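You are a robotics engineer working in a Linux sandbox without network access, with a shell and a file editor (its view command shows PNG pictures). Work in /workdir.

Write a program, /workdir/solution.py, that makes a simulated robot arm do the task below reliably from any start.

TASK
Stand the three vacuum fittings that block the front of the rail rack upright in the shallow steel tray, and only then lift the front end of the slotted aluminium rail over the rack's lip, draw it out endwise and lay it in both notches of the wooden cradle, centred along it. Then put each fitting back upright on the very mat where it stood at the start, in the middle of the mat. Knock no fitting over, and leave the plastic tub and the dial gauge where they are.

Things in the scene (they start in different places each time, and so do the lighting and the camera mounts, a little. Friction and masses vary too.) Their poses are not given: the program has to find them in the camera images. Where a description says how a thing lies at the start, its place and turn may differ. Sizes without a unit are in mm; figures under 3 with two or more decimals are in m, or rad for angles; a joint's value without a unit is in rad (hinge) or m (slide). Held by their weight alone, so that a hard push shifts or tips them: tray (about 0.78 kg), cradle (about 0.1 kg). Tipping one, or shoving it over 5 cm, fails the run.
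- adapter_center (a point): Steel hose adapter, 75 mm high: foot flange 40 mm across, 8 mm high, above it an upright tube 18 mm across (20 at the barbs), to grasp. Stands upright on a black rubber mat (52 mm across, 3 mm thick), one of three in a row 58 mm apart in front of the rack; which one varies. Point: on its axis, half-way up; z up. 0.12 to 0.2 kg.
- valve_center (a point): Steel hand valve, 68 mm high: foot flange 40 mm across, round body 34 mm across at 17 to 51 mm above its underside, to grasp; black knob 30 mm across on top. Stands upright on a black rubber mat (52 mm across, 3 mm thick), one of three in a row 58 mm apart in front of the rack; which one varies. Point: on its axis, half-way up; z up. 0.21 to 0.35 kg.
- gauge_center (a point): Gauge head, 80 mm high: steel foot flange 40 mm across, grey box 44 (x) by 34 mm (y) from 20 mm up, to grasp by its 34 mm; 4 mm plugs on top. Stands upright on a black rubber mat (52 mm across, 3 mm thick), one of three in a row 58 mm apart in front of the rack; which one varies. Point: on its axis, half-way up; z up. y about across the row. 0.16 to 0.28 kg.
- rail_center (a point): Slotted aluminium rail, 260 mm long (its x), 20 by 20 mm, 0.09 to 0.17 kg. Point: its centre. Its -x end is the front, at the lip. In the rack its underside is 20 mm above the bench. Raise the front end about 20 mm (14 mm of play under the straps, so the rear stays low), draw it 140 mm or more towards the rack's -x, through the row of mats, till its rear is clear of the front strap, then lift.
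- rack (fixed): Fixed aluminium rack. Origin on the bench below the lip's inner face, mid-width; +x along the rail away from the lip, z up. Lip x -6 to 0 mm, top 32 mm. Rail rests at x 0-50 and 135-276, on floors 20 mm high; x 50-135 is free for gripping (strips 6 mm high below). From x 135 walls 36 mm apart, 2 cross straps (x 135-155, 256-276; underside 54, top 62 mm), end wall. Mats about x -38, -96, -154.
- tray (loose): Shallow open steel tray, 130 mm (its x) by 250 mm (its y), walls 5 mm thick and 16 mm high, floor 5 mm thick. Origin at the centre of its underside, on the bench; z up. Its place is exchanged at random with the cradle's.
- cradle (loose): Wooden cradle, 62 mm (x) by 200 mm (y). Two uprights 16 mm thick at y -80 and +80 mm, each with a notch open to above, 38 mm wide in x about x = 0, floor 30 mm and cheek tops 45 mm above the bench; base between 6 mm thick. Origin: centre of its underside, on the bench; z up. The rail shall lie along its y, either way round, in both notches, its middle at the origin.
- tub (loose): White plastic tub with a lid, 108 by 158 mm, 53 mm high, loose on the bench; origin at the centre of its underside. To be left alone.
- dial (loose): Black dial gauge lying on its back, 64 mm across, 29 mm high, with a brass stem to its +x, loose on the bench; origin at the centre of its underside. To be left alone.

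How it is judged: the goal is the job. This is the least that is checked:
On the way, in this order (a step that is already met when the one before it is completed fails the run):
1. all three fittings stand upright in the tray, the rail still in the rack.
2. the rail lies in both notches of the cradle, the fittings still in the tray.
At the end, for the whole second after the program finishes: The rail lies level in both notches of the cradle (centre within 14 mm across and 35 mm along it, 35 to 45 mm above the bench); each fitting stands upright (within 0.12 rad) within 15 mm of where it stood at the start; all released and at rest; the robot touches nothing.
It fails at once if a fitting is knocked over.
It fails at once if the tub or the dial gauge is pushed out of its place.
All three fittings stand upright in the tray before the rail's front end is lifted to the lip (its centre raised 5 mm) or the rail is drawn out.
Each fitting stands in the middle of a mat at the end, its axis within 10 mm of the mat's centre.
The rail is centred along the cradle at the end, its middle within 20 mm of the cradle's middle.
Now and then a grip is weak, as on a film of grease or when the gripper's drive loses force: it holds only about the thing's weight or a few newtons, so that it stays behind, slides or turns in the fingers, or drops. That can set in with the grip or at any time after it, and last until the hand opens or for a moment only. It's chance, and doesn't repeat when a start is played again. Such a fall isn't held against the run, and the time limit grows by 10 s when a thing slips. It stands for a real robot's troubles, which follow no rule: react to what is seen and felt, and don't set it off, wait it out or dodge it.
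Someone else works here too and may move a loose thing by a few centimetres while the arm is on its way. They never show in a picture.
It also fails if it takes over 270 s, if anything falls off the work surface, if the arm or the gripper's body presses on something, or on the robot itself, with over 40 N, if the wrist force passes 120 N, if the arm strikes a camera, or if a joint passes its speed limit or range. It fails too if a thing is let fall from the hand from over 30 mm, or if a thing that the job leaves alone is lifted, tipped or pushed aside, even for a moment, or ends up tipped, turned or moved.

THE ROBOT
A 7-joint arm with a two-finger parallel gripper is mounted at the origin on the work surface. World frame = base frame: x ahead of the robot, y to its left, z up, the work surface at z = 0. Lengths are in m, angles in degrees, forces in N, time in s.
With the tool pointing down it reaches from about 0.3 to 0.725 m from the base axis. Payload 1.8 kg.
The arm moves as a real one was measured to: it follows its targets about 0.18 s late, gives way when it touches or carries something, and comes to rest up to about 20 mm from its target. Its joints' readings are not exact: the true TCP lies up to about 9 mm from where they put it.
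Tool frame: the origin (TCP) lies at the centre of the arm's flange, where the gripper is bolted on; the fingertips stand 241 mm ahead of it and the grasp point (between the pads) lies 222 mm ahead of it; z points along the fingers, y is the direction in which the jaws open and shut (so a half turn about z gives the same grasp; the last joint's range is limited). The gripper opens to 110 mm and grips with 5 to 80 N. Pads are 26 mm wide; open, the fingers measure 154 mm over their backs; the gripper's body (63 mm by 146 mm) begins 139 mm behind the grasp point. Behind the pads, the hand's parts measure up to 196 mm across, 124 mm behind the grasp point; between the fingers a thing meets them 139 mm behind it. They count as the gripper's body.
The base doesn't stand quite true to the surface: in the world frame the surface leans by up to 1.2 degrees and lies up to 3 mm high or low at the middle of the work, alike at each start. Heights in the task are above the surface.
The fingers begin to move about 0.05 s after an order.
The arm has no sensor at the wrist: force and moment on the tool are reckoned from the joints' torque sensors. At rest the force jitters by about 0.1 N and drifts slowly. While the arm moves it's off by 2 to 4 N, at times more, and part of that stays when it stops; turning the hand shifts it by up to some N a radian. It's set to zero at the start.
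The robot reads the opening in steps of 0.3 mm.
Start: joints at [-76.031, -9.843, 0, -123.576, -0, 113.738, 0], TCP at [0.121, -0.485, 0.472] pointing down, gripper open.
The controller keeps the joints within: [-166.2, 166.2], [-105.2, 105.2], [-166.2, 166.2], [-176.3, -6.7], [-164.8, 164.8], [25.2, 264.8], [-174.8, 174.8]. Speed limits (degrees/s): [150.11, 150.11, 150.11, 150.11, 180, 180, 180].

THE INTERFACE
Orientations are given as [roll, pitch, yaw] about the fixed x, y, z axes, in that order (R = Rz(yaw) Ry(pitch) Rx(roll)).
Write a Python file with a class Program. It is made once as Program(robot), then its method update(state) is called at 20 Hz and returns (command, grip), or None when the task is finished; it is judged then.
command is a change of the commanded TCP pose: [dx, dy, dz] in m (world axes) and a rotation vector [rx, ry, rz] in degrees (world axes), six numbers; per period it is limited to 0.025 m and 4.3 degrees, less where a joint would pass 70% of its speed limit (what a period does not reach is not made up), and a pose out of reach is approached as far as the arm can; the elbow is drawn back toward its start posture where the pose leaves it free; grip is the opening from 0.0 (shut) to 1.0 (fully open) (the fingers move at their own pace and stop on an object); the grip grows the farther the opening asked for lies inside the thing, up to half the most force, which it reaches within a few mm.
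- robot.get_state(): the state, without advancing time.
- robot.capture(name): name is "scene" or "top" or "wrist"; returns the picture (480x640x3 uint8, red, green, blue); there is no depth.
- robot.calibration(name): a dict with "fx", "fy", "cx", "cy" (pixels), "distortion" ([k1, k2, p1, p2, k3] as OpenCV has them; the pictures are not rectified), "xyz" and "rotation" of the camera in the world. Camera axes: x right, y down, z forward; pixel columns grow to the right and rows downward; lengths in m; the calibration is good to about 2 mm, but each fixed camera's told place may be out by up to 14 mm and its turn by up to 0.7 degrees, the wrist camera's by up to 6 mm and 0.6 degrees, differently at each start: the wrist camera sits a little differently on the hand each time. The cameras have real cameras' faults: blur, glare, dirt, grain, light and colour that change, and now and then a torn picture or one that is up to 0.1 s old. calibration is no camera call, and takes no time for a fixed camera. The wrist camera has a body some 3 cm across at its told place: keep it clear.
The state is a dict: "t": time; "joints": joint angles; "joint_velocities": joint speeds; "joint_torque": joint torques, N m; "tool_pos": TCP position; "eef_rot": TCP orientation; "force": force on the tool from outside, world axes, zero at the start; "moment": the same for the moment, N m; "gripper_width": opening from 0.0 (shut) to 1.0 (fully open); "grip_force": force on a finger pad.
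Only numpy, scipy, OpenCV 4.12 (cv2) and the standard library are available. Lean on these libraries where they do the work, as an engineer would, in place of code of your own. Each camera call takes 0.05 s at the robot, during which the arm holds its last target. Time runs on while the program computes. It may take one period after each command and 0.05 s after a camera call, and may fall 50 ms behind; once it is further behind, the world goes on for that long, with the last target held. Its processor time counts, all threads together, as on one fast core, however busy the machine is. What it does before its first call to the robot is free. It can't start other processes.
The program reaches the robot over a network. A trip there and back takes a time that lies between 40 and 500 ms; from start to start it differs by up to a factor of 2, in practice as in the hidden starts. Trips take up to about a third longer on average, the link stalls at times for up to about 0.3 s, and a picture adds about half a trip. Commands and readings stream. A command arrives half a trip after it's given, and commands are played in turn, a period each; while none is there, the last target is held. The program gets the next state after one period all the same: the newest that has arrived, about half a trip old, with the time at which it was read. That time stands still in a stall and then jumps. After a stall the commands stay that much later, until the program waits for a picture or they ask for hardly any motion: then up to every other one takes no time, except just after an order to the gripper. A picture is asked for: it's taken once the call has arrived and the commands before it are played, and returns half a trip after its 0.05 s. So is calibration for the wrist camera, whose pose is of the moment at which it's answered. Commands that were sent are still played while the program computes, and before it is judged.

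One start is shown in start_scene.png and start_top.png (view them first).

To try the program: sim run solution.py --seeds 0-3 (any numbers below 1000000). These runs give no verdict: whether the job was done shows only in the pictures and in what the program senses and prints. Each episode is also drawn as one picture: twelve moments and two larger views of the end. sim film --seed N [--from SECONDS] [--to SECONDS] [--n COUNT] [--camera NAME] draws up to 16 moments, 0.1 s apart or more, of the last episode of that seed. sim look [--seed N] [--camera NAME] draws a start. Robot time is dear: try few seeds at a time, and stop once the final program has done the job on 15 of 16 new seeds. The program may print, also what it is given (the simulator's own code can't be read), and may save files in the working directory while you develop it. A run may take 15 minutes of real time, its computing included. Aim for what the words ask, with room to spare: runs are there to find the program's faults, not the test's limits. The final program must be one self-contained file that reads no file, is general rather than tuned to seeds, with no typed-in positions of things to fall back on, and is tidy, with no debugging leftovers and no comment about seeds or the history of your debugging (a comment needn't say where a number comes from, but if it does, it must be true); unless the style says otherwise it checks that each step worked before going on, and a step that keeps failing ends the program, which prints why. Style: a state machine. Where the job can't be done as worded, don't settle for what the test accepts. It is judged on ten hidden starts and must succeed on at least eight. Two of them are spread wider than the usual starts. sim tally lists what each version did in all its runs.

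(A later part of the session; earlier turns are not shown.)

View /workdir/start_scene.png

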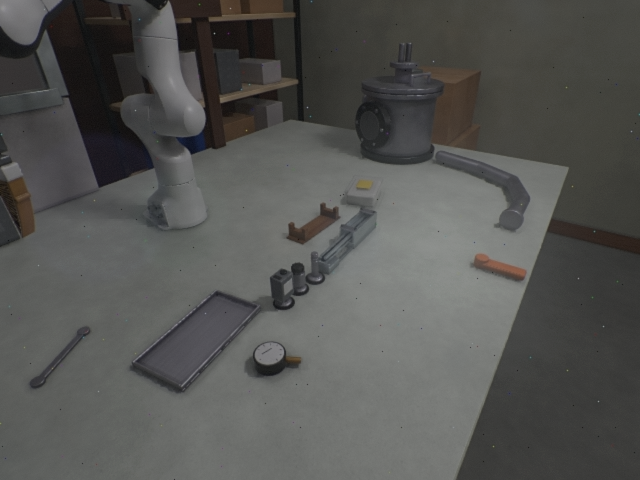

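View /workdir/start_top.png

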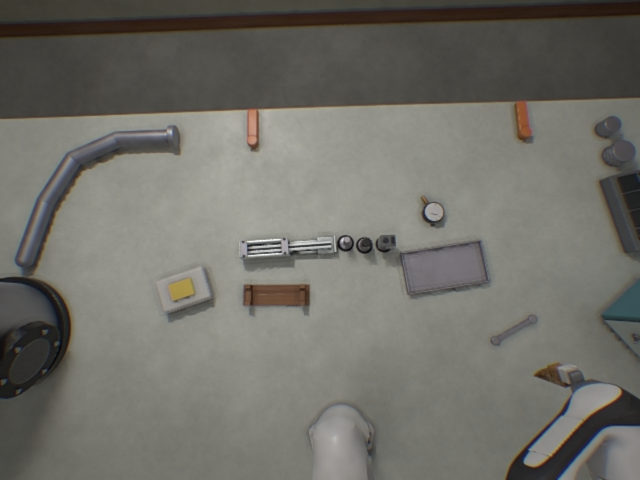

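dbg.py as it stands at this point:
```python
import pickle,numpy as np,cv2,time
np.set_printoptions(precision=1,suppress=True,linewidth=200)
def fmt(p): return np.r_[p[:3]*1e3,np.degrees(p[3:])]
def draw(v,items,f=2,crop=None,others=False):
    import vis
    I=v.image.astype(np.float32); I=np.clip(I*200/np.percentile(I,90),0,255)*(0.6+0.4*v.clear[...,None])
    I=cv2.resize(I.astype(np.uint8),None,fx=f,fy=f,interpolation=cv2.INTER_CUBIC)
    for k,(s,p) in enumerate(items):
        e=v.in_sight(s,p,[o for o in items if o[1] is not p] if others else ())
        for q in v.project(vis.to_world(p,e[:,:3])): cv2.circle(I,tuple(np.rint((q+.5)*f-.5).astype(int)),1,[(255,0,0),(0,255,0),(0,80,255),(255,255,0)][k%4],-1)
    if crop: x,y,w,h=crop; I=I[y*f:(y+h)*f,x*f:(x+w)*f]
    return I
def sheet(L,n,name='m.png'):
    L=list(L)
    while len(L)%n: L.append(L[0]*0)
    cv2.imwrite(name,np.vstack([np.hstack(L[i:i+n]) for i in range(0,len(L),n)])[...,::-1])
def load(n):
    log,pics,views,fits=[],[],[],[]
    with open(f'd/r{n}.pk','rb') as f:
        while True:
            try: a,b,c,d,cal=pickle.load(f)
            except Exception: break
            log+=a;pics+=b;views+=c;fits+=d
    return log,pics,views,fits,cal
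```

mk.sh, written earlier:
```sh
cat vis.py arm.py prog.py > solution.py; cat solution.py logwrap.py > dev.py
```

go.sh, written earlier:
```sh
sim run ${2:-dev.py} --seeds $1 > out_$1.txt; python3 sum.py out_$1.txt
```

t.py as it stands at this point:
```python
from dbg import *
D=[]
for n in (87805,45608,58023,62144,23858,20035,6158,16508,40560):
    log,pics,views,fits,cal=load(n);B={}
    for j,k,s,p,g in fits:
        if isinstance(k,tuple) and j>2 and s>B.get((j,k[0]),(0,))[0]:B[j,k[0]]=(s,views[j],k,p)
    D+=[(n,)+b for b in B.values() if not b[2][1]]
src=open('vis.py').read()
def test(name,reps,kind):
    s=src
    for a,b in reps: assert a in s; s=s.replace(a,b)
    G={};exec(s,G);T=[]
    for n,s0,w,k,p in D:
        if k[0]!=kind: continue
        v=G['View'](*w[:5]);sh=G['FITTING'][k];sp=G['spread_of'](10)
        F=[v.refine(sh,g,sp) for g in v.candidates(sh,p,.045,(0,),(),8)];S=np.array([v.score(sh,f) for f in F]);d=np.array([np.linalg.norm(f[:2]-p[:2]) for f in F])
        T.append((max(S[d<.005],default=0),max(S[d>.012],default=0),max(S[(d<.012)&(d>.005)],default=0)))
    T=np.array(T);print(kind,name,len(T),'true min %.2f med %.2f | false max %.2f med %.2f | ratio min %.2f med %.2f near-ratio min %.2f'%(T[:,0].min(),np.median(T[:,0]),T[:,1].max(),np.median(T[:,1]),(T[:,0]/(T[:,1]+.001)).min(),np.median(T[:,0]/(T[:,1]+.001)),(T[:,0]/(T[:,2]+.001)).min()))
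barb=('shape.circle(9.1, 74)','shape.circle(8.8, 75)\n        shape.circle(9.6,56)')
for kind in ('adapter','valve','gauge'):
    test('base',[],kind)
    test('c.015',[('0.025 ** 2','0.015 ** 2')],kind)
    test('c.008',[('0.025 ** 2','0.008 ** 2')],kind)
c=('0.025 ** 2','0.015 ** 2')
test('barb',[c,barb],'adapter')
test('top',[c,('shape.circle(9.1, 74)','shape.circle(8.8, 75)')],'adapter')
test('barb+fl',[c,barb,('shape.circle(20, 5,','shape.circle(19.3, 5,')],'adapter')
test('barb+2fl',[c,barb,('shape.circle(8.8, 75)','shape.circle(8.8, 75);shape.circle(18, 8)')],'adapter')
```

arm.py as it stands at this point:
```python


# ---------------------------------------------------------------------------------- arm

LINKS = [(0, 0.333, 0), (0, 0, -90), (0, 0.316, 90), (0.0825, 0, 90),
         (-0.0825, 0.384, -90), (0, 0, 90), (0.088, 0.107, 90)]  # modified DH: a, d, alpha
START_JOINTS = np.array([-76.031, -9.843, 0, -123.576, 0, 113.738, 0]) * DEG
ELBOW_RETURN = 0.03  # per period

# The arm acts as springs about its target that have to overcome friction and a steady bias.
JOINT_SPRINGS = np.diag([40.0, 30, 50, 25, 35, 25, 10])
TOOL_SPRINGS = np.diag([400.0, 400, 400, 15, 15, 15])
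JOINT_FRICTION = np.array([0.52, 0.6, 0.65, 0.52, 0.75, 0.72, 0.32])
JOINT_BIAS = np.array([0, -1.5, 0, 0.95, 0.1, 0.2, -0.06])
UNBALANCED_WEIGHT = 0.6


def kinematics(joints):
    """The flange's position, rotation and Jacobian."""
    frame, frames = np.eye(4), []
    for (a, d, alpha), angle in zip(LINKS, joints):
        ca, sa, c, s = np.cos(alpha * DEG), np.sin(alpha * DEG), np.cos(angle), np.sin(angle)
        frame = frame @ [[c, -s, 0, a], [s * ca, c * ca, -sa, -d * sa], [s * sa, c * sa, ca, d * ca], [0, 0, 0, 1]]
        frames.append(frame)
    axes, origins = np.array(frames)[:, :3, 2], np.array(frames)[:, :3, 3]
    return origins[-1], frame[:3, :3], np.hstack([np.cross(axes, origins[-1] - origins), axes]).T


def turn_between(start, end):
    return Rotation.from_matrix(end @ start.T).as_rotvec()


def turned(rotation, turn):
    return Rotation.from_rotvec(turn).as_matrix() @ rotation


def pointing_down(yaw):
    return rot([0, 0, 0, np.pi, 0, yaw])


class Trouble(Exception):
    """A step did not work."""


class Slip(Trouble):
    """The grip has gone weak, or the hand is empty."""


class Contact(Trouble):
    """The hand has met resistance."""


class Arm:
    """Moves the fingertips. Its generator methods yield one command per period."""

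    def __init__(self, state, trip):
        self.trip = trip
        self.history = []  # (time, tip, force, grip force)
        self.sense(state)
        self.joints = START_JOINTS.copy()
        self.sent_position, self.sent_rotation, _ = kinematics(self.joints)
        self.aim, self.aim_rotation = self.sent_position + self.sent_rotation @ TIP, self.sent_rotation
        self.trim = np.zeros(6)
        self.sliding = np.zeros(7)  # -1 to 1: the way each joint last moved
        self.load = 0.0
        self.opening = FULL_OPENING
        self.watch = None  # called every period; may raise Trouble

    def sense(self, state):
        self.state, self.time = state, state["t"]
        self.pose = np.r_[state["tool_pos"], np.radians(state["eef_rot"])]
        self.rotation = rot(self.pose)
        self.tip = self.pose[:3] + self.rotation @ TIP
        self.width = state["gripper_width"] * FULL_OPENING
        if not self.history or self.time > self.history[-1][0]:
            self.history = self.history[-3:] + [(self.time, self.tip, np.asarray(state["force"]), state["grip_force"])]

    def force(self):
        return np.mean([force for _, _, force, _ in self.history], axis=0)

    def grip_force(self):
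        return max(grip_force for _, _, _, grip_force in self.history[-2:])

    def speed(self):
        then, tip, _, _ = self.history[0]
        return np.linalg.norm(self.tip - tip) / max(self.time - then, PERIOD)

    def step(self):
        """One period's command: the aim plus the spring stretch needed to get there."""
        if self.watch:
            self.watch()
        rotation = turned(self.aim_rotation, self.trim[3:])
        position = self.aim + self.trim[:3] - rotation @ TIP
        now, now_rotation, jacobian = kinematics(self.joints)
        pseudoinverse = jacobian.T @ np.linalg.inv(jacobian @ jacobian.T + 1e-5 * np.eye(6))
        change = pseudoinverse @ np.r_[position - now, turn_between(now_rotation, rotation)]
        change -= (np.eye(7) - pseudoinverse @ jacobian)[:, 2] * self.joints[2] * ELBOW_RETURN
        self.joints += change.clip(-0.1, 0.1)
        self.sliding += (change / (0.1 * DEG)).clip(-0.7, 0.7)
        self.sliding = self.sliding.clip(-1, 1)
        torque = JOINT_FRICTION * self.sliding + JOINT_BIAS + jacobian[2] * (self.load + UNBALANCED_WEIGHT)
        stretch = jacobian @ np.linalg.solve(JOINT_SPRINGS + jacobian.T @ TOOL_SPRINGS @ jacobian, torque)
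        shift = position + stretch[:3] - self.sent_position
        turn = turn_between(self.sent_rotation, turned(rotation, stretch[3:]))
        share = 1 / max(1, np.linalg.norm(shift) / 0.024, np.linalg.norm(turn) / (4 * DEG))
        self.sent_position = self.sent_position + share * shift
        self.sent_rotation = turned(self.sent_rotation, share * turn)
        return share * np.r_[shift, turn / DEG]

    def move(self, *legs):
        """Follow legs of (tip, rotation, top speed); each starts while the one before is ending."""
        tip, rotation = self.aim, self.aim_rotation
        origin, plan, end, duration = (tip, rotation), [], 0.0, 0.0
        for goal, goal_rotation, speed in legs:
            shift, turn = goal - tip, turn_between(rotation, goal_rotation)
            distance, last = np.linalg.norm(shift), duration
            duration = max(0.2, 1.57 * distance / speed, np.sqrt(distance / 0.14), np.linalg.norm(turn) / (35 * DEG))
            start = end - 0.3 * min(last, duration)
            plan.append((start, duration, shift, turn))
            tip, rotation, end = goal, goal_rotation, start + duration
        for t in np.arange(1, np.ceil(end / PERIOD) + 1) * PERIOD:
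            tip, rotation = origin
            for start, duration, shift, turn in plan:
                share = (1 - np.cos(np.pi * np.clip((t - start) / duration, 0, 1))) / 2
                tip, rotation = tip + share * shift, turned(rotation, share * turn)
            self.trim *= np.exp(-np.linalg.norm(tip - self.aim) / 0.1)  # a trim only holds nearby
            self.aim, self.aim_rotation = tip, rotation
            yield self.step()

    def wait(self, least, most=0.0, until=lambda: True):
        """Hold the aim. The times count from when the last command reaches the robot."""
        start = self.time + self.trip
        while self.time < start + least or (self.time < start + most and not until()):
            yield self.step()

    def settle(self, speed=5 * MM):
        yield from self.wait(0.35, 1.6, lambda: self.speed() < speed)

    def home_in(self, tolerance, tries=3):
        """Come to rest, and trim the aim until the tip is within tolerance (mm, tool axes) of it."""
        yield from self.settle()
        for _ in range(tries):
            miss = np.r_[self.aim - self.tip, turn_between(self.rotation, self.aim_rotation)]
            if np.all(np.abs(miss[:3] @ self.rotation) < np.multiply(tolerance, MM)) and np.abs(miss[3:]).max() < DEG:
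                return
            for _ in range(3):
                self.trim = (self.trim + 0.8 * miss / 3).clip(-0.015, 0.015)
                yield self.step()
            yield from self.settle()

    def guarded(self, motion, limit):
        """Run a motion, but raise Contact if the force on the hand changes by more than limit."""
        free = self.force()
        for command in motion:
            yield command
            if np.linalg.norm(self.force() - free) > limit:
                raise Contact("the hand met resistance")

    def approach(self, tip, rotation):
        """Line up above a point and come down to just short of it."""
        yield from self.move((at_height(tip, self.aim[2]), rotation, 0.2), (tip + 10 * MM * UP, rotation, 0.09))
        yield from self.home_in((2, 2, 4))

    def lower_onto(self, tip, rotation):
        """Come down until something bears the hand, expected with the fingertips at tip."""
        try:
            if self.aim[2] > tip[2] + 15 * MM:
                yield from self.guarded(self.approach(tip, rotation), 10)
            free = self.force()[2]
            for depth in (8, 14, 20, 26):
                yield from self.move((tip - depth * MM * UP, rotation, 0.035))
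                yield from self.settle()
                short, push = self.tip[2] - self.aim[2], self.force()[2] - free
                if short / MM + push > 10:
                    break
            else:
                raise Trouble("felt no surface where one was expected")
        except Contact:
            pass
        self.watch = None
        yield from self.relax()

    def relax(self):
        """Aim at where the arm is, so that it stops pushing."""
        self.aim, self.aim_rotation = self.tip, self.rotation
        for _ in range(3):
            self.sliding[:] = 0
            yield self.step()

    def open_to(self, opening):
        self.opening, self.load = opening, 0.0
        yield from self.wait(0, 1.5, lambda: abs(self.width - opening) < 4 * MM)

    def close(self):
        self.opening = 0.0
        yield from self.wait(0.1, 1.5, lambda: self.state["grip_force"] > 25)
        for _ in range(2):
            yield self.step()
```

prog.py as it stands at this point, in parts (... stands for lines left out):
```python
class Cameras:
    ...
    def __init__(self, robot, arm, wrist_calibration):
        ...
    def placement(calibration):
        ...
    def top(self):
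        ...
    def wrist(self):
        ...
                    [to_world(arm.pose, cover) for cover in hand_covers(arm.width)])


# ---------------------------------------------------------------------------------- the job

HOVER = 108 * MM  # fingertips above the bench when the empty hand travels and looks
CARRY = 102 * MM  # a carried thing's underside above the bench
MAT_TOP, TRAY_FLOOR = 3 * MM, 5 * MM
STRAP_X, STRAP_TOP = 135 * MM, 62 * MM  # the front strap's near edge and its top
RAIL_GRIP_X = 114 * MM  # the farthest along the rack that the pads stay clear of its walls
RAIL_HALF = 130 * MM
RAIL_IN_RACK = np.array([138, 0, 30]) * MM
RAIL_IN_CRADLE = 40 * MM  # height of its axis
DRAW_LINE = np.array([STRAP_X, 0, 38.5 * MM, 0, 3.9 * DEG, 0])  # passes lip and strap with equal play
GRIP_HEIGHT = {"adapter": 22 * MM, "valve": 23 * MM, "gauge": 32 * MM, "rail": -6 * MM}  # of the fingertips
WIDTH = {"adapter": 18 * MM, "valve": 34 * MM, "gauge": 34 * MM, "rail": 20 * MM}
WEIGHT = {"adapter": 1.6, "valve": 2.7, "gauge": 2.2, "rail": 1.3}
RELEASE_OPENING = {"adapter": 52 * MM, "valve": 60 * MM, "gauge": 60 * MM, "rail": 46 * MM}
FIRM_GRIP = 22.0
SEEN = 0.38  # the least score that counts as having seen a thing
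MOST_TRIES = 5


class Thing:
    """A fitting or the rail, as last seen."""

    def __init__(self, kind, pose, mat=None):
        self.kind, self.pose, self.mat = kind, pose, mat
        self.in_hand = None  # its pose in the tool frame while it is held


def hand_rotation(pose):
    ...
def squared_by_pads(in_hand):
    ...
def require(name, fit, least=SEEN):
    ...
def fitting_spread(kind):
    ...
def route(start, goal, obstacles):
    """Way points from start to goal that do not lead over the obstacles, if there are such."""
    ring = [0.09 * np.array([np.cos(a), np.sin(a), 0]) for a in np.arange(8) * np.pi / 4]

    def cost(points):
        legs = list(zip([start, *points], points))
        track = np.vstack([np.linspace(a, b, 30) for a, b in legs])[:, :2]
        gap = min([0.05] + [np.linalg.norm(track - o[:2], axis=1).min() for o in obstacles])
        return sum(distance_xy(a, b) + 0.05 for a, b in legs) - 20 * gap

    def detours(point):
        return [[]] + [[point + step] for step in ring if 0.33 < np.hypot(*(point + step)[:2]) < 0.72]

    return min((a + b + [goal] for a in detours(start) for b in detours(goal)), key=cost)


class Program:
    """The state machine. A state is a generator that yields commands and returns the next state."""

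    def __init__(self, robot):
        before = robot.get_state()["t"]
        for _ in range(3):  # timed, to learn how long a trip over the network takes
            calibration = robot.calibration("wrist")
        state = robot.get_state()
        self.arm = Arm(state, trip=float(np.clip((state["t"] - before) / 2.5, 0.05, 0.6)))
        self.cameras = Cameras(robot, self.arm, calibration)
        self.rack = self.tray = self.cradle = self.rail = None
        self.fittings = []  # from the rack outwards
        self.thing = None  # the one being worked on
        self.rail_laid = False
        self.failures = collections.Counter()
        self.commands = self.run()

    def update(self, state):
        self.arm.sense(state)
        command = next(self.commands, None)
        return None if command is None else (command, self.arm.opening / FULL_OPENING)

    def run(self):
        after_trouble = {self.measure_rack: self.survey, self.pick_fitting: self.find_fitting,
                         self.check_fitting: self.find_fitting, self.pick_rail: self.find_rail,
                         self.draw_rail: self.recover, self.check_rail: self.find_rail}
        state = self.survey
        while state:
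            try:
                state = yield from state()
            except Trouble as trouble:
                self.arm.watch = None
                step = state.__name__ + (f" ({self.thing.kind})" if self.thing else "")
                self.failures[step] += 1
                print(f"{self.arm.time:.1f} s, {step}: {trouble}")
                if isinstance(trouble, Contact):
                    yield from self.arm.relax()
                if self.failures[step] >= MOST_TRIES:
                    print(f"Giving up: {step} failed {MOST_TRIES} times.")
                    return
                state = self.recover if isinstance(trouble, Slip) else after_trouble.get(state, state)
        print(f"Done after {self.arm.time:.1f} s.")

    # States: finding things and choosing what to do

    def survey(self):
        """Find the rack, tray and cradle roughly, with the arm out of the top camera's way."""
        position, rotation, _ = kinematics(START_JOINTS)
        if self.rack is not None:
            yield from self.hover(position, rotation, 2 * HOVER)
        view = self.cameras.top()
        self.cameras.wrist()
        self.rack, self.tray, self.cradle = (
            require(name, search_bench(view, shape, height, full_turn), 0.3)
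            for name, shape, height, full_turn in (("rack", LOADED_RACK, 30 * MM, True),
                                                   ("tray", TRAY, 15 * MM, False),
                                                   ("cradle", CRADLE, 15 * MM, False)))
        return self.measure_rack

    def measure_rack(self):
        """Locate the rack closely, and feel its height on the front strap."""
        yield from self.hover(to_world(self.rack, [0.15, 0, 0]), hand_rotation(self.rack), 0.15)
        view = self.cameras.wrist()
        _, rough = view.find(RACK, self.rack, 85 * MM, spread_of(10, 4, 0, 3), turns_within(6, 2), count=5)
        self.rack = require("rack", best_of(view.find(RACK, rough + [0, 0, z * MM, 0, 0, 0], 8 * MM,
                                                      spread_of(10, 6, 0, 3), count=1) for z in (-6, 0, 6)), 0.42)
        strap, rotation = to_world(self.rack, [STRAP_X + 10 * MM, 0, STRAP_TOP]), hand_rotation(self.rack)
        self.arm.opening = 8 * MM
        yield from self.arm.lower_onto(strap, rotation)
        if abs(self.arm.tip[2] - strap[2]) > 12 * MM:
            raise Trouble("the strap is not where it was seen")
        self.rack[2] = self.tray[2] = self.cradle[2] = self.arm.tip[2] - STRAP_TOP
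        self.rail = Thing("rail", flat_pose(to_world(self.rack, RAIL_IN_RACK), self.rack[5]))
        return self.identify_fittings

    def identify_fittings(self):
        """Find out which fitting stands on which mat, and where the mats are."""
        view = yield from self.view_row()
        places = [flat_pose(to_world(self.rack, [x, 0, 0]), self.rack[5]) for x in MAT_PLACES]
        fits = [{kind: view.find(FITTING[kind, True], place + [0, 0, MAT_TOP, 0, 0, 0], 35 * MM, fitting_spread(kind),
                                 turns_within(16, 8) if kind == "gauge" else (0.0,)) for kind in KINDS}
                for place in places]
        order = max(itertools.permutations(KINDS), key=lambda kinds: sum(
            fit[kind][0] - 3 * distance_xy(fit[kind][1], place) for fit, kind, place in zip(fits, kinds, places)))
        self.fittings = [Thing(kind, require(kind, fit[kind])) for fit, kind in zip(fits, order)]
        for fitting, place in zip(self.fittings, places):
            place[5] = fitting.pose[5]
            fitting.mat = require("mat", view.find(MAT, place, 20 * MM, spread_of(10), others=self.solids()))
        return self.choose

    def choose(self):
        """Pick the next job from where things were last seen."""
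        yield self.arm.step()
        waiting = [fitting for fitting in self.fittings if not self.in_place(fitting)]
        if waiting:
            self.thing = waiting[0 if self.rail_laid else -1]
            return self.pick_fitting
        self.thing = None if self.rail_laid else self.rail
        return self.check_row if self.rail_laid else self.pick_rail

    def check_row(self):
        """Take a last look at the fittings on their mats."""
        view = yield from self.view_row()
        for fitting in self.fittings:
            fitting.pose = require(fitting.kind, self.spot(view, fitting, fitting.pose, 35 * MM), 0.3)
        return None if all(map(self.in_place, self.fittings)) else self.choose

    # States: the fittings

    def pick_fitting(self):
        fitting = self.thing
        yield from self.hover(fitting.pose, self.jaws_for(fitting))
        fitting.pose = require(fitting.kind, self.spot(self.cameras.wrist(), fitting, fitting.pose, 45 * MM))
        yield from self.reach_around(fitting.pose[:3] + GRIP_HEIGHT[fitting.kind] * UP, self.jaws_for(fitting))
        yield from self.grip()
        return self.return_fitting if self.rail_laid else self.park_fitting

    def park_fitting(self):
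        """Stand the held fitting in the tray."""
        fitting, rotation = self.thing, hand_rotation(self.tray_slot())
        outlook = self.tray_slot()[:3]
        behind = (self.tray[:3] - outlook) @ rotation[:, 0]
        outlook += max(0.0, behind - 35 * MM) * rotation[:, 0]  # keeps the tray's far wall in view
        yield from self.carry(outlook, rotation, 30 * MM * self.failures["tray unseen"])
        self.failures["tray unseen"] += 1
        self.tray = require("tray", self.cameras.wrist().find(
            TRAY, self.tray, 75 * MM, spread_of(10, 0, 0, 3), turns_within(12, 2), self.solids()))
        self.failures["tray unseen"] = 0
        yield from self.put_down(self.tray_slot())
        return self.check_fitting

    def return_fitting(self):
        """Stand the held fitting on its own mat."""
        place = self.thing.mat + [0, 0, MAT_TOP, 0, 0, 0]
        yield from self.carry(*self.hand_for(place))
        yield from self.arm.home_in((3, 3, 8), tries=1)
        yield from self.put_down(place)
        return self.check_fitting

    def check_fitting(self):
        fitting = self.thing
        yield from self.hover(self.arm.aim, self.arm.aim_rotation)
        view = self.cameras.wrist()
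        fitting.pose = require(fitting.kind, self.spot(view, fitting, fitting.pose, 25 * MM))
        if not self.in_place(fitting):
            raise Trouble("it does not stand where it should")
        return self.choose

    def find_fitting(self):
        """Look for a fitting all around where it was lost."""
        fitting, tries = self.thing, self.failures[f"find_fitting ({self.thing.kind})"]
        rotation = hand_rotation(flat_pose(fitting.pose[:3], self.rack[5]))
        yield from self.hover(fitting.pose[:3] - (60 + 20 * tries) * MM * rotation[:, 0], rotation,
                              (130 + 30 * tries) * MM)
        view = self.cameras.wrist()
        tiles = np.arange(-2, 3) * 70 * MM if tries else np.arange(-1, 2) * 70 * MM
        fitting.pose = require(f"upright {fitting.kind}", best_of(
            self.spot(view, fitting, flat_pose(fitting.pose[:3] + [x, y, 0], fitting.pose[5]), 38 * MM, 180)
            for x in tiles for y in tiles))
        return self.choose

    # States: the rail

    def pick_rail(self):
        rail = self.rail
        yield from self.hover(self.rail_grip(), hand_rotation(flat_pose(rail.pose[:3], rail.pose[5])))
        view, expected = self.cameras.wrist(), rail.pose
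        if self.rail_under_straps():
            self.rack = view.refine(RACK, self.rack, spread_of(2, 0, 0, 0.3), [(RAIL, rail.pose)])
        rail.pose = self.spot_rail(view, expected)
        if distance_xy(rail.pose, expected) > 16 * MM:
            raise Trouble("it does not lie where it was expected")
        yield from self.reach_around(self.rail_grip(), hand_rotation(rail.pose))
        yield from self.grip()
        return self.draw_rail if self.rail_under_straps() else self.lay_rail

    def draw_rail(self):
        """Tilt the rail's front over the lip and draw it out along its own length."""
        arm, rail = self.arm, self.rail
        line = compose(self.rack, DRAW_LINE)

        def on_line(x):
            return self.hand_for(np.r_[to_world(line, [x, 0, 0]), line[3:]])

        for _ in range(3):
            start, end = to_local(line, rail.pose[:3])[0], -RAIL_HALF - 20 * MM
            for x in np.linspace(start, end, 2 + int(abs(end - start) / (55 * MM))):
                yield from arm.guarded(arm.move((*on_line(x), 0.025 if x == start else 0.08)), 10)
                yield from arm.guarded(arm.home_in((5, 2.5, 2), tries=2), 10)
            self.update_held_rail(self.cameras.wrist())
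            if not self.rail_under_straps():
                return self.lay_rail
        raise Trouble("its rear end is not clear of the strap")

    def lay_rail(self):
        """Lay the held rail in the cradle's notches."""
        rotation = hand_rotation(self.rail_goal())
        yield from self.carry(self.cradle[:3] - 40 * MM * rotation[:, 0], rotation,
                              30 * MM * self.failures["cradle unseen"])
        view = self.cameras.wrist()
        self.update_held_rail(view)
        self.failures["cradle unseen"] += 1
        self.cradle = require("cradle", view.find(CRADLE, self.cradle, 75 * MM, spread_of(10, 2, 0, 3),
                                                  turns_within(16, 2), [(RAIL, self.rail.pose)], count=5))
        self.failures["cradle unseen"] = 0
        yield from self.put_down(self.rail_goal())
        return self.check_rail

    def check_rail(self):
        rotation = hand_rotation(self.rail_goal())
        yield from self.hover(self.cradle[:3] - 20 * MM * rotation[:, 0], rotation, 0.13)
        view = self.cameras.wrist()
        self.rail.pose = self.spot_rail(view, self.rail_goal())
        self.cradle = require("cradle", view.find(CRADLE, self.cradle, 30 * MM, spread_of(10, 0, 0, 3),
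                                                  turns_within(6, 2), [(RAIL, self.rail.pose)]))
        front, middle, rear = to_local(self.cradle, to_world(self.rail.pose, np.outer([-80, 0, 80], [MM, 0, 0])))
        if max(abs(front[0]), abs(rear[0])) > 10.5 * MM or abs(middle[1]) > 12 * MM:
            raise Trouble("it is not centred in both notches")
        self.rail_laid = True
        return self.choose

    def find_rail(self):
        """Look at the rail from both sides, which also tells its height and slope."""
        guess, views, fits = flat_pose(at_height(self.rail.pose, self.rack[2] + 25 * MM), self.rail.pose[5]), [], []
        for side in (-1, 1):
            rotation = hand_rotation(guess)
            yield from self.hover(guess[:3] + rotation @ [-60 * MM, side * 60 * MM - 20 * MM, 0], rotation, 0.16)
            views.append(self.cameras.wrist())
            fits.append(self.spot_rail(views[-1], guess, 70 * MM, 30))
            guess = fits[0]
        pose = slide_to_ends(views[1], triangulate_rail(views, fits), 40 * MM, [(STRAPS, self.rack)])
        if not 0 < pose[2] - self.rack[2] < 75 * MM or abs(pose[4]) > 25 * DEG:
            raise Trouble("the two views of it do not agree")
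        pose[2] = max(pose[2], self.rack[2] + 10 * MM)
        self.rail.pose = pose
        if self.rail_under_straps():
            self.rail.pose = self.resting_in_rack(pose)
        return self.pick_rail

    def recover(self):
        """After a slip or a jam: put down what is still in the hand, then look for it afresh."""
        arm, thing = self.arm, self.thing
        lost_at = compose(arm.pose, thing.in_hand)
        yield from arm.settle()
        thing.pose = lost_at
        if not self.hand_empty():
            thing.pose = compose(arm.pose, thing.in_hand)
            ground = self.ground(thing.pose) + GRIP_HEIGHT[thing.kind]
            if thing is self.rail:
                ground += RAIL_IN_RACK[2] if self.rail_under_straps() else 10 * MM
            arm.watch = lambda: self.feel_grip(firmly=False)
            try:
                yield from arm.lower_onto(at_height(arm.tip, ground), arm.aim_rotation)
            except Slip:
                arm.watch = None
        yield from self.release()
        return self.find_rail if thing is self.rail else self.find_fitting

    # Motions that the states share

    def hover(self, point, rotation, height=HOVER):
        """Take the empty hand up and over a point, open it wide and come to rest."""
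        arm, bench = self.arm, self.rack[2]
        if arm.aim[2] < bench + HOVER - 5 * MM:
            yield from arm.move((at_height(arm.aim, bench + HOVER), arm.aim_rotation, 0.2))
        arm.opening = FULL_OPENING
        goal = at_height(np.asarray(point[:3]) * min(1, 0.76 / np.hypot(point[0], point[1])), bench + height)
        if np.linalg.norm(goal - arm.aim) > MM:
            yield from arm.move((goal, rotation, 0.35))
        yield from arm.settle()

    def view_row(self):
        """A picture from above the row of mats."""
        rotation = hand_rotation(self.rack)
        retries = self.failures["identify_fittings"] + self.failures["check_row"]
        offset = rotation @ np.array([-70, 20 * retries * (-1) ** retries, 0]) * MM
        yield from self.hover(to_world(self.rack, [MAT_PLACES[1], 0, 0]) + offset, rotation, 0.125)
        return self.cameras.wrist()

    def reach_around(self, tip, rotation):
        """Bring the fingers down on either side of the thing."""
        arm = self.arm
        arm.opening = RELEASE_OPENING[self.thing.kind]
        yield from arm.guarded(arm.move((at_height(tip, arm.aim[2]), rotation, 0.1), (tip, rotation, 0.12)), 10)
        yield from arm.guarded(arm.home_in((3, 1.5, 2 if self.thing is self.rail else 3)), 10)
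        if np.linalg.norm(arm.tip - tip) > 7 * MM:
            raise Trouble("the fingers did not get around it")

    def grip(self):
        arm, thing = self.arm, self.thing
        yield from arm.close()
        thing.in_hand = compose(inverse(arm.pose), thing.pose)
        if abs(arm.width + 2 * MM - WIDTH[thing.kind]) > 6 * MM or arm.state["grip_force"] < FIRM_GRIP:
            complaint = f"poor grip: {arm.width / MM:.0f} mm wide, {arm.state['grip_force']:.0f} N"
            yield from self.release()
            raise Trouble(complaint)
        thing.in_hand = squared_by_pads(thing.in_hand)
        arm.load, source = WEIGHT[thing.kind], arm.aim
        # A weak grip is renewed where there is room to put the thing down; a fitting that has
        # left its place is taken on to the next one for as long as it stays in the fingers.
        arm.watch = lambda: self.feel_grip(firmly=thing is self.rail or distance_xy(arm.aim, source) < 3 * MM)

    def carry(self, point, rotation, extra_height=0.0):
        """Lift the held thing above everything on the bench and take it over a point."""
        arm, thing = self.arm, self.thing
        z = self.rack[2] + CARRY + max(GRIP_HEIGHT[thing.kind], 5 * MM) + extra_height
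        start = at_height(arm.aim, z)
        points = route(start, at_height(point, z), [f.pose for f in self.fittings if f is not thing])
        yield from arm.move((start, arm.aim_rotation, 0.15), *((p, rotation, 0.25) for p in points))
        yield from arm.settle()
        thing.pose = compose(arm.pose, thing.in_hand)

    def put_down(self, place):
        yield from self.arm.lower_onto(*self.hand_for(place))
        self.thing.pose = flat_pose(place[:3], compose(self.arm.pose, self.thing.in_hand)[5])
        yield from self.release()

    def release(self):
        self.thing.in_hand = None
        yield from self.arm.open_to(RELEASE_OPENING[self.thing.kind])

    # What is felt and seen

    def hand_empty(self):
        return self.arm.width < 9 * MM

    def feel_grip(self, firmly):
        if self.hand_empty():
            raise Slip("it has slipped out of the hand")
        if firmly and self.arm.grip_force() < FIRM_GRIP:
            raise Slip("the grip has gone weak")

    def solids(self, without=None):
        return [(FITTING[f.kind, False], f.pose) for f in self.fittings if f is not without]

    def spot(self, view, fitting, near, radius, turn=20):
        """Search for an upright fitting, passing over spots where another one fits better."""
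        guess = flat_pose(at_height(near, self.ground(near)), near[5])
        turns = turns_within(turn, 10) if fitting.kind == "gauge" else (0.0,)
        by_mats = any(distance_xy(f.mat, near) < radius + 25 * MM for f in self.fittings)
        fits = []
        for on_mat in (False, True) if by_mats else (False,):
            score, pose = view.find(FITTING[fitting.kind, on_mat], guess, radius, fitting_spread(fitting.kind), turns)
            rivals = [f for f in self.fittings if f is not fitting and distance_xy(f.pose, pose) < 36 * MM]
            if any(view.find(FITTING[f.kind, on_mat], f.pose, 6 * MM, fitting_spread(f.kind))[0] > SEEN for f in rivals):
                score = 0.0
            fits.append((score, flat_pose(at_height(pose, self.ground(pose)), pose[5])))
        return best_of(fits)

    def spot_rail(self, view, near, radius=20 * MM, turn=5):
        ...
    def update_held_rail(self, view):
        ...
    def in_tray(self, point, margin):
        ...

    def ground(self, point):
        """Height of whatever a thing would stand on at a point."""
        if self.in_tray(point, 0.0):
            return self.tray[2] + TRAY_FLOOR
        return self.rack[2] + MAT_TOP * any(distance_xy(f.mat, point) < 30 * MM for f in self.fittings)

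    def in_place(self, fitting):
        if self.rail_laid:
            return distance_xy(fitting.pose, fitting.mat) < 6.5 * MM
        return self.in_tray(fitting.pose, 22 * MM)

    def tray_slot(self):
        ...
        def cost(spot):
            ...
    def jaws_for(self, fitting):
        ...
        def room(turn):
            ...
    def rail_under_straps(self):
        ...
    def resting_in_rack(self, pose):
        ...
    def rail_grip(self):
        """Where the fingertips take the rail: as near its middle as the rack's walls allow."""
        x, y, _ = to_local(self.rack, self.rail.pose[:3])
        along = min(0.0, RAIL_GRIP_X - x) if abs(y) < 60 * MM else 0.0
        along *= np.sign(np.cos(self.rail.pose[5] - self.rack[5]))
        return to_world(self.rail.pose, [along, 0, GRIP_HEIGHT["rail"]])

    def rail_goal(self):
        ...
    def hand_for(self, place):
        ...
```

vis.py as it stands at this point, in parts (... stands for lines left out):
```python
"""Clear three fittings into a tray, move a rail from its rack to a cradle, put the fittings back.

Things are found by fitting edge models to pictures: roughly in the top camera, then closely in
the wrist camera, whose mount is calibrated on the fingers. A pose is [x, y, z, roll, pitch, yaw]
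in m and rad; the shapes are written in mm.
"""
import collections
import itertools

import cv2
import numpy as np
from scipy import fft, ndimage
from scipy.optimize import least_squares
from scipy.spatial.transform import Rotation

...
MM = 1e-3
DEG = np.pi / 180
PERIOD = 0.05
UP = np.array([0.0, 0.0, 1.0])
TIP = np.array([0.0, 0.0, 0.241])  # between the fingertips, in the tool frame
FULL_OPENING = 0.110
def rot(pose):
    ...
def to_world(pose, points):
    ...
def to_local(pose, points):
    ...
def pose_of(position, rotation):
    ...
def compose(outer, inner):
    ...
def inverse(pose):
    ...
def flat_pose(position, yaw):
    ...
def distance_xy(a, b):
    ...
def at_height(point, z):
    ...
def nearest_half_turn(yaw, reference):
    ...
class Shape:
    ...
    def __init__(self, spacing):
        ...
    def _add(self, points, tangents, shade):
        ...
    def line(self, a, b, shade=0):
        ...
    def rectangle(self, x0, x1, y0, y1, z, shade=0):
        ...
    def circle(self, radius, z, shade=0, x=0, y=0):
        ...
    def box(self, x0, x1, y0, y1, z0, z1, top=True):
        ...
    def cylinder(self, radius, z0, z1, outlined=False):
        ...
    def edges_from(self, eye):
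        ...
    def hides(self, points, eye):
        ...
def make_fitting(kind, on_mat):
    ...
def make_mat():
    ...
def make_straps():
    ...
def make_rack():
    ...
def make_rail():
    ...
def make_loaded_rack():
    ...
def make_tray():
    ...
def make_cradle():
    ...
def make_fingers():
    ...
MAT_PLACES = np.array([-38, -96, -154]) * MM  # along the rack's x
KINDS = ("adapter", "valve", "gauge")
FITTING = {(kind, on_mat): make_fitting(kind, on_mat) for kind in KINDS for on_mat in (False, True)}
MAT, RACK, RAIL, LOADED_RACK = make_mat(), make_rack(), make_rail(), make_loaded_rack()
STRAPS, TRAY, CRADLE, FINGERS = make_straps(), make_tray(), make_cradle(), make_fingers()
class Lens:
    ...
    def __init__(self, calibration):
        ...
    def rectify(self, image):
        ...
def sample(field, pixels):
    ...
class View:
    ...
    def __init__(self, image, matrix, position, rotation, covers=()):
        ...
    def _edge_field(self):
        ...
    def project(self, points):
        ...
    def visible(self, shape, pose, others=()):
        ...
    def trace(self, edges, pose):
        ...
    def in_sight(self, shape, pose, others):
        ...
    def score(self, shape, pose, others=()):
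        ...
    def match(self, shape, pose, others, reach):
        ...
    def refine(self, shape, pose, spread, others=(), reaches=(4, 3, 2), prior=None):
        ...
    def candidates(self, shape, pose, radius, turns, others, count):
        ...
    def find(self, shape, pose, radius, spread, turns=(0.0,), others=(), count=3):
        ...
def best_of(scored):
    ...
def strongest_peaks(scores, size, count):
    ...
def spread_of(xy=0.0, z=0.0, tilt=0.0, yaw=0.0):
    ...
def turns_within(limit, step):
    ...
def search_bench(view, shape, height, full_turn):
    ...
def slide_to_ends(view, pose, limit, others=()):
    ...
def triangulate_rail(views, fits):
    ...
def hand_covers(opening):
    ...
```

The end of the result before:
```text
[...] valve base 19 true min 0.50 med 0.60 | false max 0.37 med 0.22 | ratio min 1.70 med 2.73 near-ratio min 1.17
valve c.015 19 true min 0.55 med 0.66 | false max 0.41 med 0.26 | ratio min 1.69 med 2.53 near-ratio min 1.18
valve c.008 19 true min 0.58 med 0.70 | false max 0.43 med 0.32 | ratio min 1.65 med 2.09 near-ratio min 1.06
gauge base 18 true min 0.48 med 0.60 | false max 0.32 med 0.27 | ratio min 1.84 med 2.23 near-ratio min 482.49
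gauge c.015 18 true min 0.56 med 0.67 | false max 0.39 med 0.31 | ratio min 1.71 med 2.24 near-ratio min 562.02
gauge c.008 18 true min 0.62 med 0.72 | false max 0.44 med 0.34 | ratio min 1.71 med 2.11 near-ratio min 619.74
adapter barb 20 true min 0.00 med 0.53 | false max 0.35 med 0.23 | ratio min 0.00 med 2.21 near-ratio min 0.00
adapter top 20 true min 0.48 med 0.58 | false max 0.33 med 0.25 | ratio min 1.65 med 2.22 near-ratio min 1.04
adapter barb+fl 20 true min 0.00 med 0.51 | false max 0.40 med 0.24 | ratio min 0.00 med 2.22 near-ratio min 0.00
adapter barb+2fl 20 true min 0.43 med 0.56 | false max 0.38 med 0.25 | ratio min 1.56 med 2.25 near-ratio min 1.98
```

```bash
cd /workdir; python3 - <<'E'
def edit(f,reps):
    s=open(f).read()
    for r in reps:
        if len(r)==3: a=s.index(r[0]);b=s.index(r[1],a);s=s[:a]+r[2]+s[b:]
        else: assert r[0] in s,r[0]; s=s.replace(*r)
    open(f,'w').write(s)
import inspect
open('ed.py','w').write('''def edit(f,reps):
    s=open(f).read()
    for r in reps:
        if len(r)==3: a=s.index(r[0]);b=s.index(r[1],a);s=s[:a]+r[2]+s[b:]
        else: assert r[0] in s,r[0]; s=s.replace(*r)
    open(f,'w').write(s)
''')
edit('vis.py',[('0.025 ** 2','0.016 ** 2'),('circle(9.1, 74)','circle(8.8, 75)')])
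edit('arm.py',[('    def approach(','    def relax(','''    def approach(self, tip, rotation):
        """Line up above a point and come down to just short of it."""
        yield from self.move((at_height(tip, self.aim[2]), rotation, 0.2), (tip + 10 * MM * UP, rotation, 0.09))
        yield from self.home_in((2, 1.3, 4), tries=2)

    def touch_down(self, tip, rotation):
        """Go on down until something bears the hand, expected with the fingertips at tip."""
        free = self.force()[2]
        for depth in (9, 15, 21):
            yield from self.move((tip - depth * MM * UP, rotation, 0.035))
            yield from self.settle()
            short, push = self.tip[2] - self.aim[2], self.force()[2] - free
            if short > 10 * MM or (short > 5 * MM and push > 3):
                yield from self.relax()
                return
        raise Trouble("felt no surface where one was expected")

''')])
edit('prog.py',[
('FIRM_GRIP = 22.0','FIRM_GRIP = 32.0'),('SEEN = 0.38','SEEN = 0.4'),('MOST_TRIES = 5','MOST_TRIES = 6'),
('''        yield from self.arm.lower_onto(strap, rotation)
''','''        yield from self.arm.guarded(self.arm.approach(strap, rotation), 10)
        yield from self.arm.touch_down(strap, rotation)
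'''),
('''        line = compose(self.rack, DRAW_LINE)
''','''        arm.watch = lambda: self.feel_grip(firmly=True)
        line = compose(self.rack, DRAW_LINE)
'''),
('    def recover(','    # Motions that','''    def recover(self):
        """After a slip or a jam: put down what is still in the hand, then look for it afresh."""
        arm, thing = self.arm, self.thing
        thing.pose = compose(arm.pose, thing.in_hand)
        yield from arm.settle()
        if not self.hand_empty():
            thing.pose = compose(arm.pose, thing.in_hand)
            drop = max(0.0, thing.pose[2] - self.resting_height(thing))
            arm.watch = lambda: self.feel_grip(firmly=False)
            with contextlib.suppress(Slip, Contact):
                yield from arm.guarded(arm.move((arm.tip - drop * UP, arm.aim_rotation, 0.08)), 8)
                yield from arm.settle()
            arm.watch = None
            yield from arm.relax()
        yield from self.release()
        return self.find_rail if thing is self.rail else self.find_fitting

'''),
('        arm.load, source =','    def carry(','''        arm.load = WEIGHT[thing.kind]

'''),
('''        points = route(''','''        arm.watch = lambda: self.feel_grip(firmly=self.room_below(start))
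        points = route('''),
('    def put_down(','    # What is felt','''    def put_down(self, place):
        """Set the held thing down and let go. A weak grip no longer matters, the next look will tell."""
        arm, thing = self.arm, self.thing
        tip, rotation = self.hand_for(place)
        arm.watch = lambda: self.feel_grip(firmly=False)
        try:
            yield from arm.guarded(arm.approach(tip, rotation), 10)
            if arm.grip_force() < FIRM_GRIP:  # pressing would only slide the fingers down it
                yield from arm.move((tip, rotation, 0.035))
                yield from arm.settle()
            else:
                yield from arm.touch_down(tip, rotation)
        except Contact:
            thing.met_early += 1
            if thing.met_early < 2 or arm.tip[2] > tip[2] + 40 * MM:
                raise
            yield from arm.relax()  # met twice: it hangs lower in the fingers than was thought
        except NoSurface:
            if arm.grip_force() > FIRM_GRIP:
                raise
        thing.pose = flat_pose(place[:3], compose(arm.pose, thing.in_hand)[5])
        yield from self.release()

    def release(self):
        self.arm.watch, self.thing.in_hand, self.thing.met_early = None, None, 0
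        yield from self.arm.open_to(RELEASE_OPENING[self.thing.kind])

'''),
('''while it is held
''','''while it is held
        self.met_early = 0  # how often, in this grip, it touched something before it should
'''),
('    def in_place(','    def in_place(','''    def resting_height(self, thing):
        """Height of a held thing's origin if it were put straight down."""
        if thing is not self.rail:
            return self.ground(thing.pose)
        if self.rail_under_straps():
            return self.resting_in_rack(thing.pose)[2]
        points = to_world(thing.pose, np.outer(np.linspace(-1, 1, 14), [RAIL_HALF, 0, 0]))
        over_rack = [x for x, y, _ in to_local(self.rack, points) if abs(y) < 34 * MM and -10 * MM < x < 0.28]
        if over_rack:
            support = STRAP_TOP if max(over_rack) > STRAP_X else LIP_TOP
        else:
            support = TRAY_WALL * any(self.in_tray(point, -10 * MM) for point in points)
        return self.rack[2] + support + 10 * MM

    def room_below(self, source):
        """Whether the held thing could be put straight down to grip it afresh."""
        if self.thing is not self.rail:
            return distance_xy(self.arm.aim, source) < 3 * MM
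        points = self.arm.aim + np.outer(np.linspace(-0.15, 0.15, 9), self.arm.aim_rotation[:, 0])
        things = [f.pose for f in self.fittings] + list(to_world(self.cradle, np.outer([-80, 0, 80], [0, MM, 0])))
        return all(distance_xy(point, thing) > 65 * MM for point in points for thing in things)

'''),
('MAT_TOP, TRAY_FLOOR = 3 * MM, 5 * MM','MAT_TOP, TRAY_FLOOR, TRAY_WALL, LIP_TOP = 3 * MM, 5 * MM, 16 * MM, 32 * MM'),
('''        """Where the fingertips take the rail''','''        along *= np''','''        """Where the fingertips take the rail: as near its middle as the rack's walls and lip allow."""
        x, y, _ = to_local(self.rack, self.rail.pose[:3])
        along = 0.0
        if self.rail_under_straps():
            along = min(0.0, RAIL_GRIP_X - x)
        if abs(y) < 60 * MM and abs(x + 3 * MM) < 21 * MM:
            along = np.copysign(21 * MM, x + 3 * MM) - 3 * MM - x
'''),
('''            score, pose = view.find(FITTING[fitting.kind, on_mat], guess, radius, fitting_spread(fitting.kind), turns)
''','''            fits.append((score, flat''','''            shape, spread = FITTING[fitting.kind, on_mat], fitting_spread(fitting.kind)
            score, pose = view.find(shape, guess, radius, spread, turns, count=4)
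            unmoved = view.refine(shape, guess, spread)
            if view.score(shape, unmoved) > 0.92 * score:
                pose = unmoved
            rivals = [f for f in self.fittings if f is not fitting and distance_xy(f.pose, pose) < 36 * MM]
            if any(view.find(FITTING[f.kind, on_mat], f.pose, 6 * MM, fitting_spread(f.kind))[0] > score for f in rivals):
                score = 0.0
'''),
('''        fitting.pose = require(f"upright''','''        return self.choose''','''        fits = [self.spot(view, fitting, flat_pose(fitting.pose[:3] + [x, y, 0], fitting.pose[5]), 38 * MM, 180)
                for x in tiles for y in tiles]
        fitting.pose = require(f"upright {fitting.kind}", best_of(
            (score - 0.08 * (distance_xy(pose, fitting.pose) > 15 * MM), pose) for score, pose in fits))
'''),
('np.arange(-2, 3) * 70 * MM if tries else np.arange(-1, 2) * 70 * MM','(np.arange(-2, 3) if tries == 1 else np.arange(-1, 2)) * 70 * MM'),
('turns_within(turn, 10) if','turns_within(turn, 12) if'),('radius, turn=20)','radius, turn=24)'),
])
edit('arm.py',[('class Arm:','''class NoSurface(Trouble):
    """The hand has come down and met nothing."""


class Arm:'''),('raise Trouble("felt no','raise NoSurface("felt no'),('> 25)','> 35)')])
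edit('vis.py',[('import collections\n','import collections\nimport contextlib\n')])
E
cat > inject.py <<'E'

_P2 = Program
class Program(_P2):
    """Fakes faults to exercise the recoveries."""
    def update(s, st):
        plan = s.__dict__.setdefault('_plan', list(PLAN.get(s._n, [])))
        a = s.arm; act = getattr(s, '_act', None)
        if act and a.opening > 0: act = s._act = None
        if plan and not act and s.thing is not None and a.load and s.thing.kind == plan[0][0]:
            x, y, z = to_local(s.rack, a.tip) * 1e3
            if eval(plan[0][1]): act = s._act = plan[0][2]; print('INJECT', round(a.time, 1), plan.pop(0))
        if act == 'weak': st = dict(st, grip_force=min(st['grip_force'], 15.))
        o = _P2.update(s, st)
        if o and act == 'drop':
            s._k = getattr(s, '_k', 0) + 1
            if s._k <= 7: o = (o[0], (WIDTH[s.thing.kind] + .005) / .11)
        else: s._k = 0
        return o
PLAN = {45608: [('rail', 'x<12', 'weak'), ('rail', 'x<-30 and z<70', 'weak')],
        87805: [('valve', 'abs(y)>5 and z>100', 'drop'), ('rail', 'z>104 and y<-10', 'drop')],
        62144: [('gauge', 'z>45', 'weak'), ('rail', 'z>104 and y<-10', 'weak')]}
E
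sh mk.sh; cat dev.py inject.py > inj.py; python3 -c "import inj" && sh go.sh 5,6,8 inj.py
```

```bash
cd /workdir; for s in $(seq 124 179); do f=$(sim look --seed $s --camera top | cut -d' ' -f2); mv $f L/top_$s.png; done
cat > t3.py <<'E'
from vis import *; from dbg import *; import glob,vis
D=pickle.load(open('d/s0.pk','rb'))
c=D['top'][0];L=Lens(c);O=[]
last=[None];bo=vis.best_of
def b(x):
    x=list(x);last[0]=sorted(x,key=lambda p:-p[0]);return bo(x)
vis.best_of=b
for f in sorted(glob.glob('L/top*')):
    v=View(L.rectify(cv2.imread(f)[...,::-1].copy()),L.matrix,c['xyz'],Rotation.from_euler('xyz',c['rotation'],degrees=True).as_matrix())
    R=[]
    for a in ((LOADED_RACK,.03,True),(TRAY,.015,False),(CRADLE,.015,False)): search_bench(v,*a);R.append(last[0])
    S=[(round(r[0][0],2),round(max([s for s,p in r if np.linalg.norm(p[:2]-r[0][1][:2])>.03]+[0]),2)) for r in R]
    I=cv2.resize(draw(v,[(s,r[0][1]) for s,r in zip((LOADED_RACK,TRAY,CRADLE),R)],2,(180,160,340,190)),None,fx=.7,fy=.7,interpolation=cv2.INTER_AREA)
    O.append((min(a-b for a,b in S),f,S,I))
O.sort(key=lambda o:o[0])
for o in O[:12]:print(o[1:3])
sheet([o[3] for o in O[:12]],4)
E
python3 t3.py
```

View /workdir/m.png

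```text
Traceback (most recent call last):
  File "<string>", line 1, in <module>
    import inj
  File "/workdir/inj.py", line 1310, in <module>
    _lo = Arm.lower_onto
          ^^^^^^^^^^^^^^
AttributeError: type object 'Arm' has no attribute 'lower_onto'
```

```text
('L/top_170.png', [(0.45, 0.35), (0.75, 0.47), (0.66, 0.34)])
('L/top_174.png', [(0.51, 0.38), (0.79, 0.41), (0.68, 0.32)])
('L/top_113.png', [(0.58, 0.44), (0.77, 0.44), (0.64, 0.36)])
('L/top_133.png', [(0.61, 0.47), (0.78, 0.38), (0.64, 0.41)])
('L/top_132.png', [(0.49, 0.34), (0.82, 0.47), (0.7, 0.33)])
('L/top_114.png', [(0.54, 0.39), (0.7, 0.42), (0.67, 0.29)])
('L/top_130.png', [(0.51, 0.36), (0.72, 0.36), (0.64, 0.33)])
('L/top_103.png', [(0.6, 0.44), (0.81, 0.38), (0.66, 0.39)])
('L/top_153.png', [(0.57, 0.41), (0.65, 0.42), (0.68, 0.3)])
('L/top_178.png', [(0.61, 0.35), (0.77, 0.44), (0.57, 0.41)])
('L/top_146.png', [(0.53, 0.37), (0.82, 0.53), (0.61, 0.32)])
('L/top_100.png', [(0.63, 0.46), (0.81, 0.42), (0.67, 0.36)])
```

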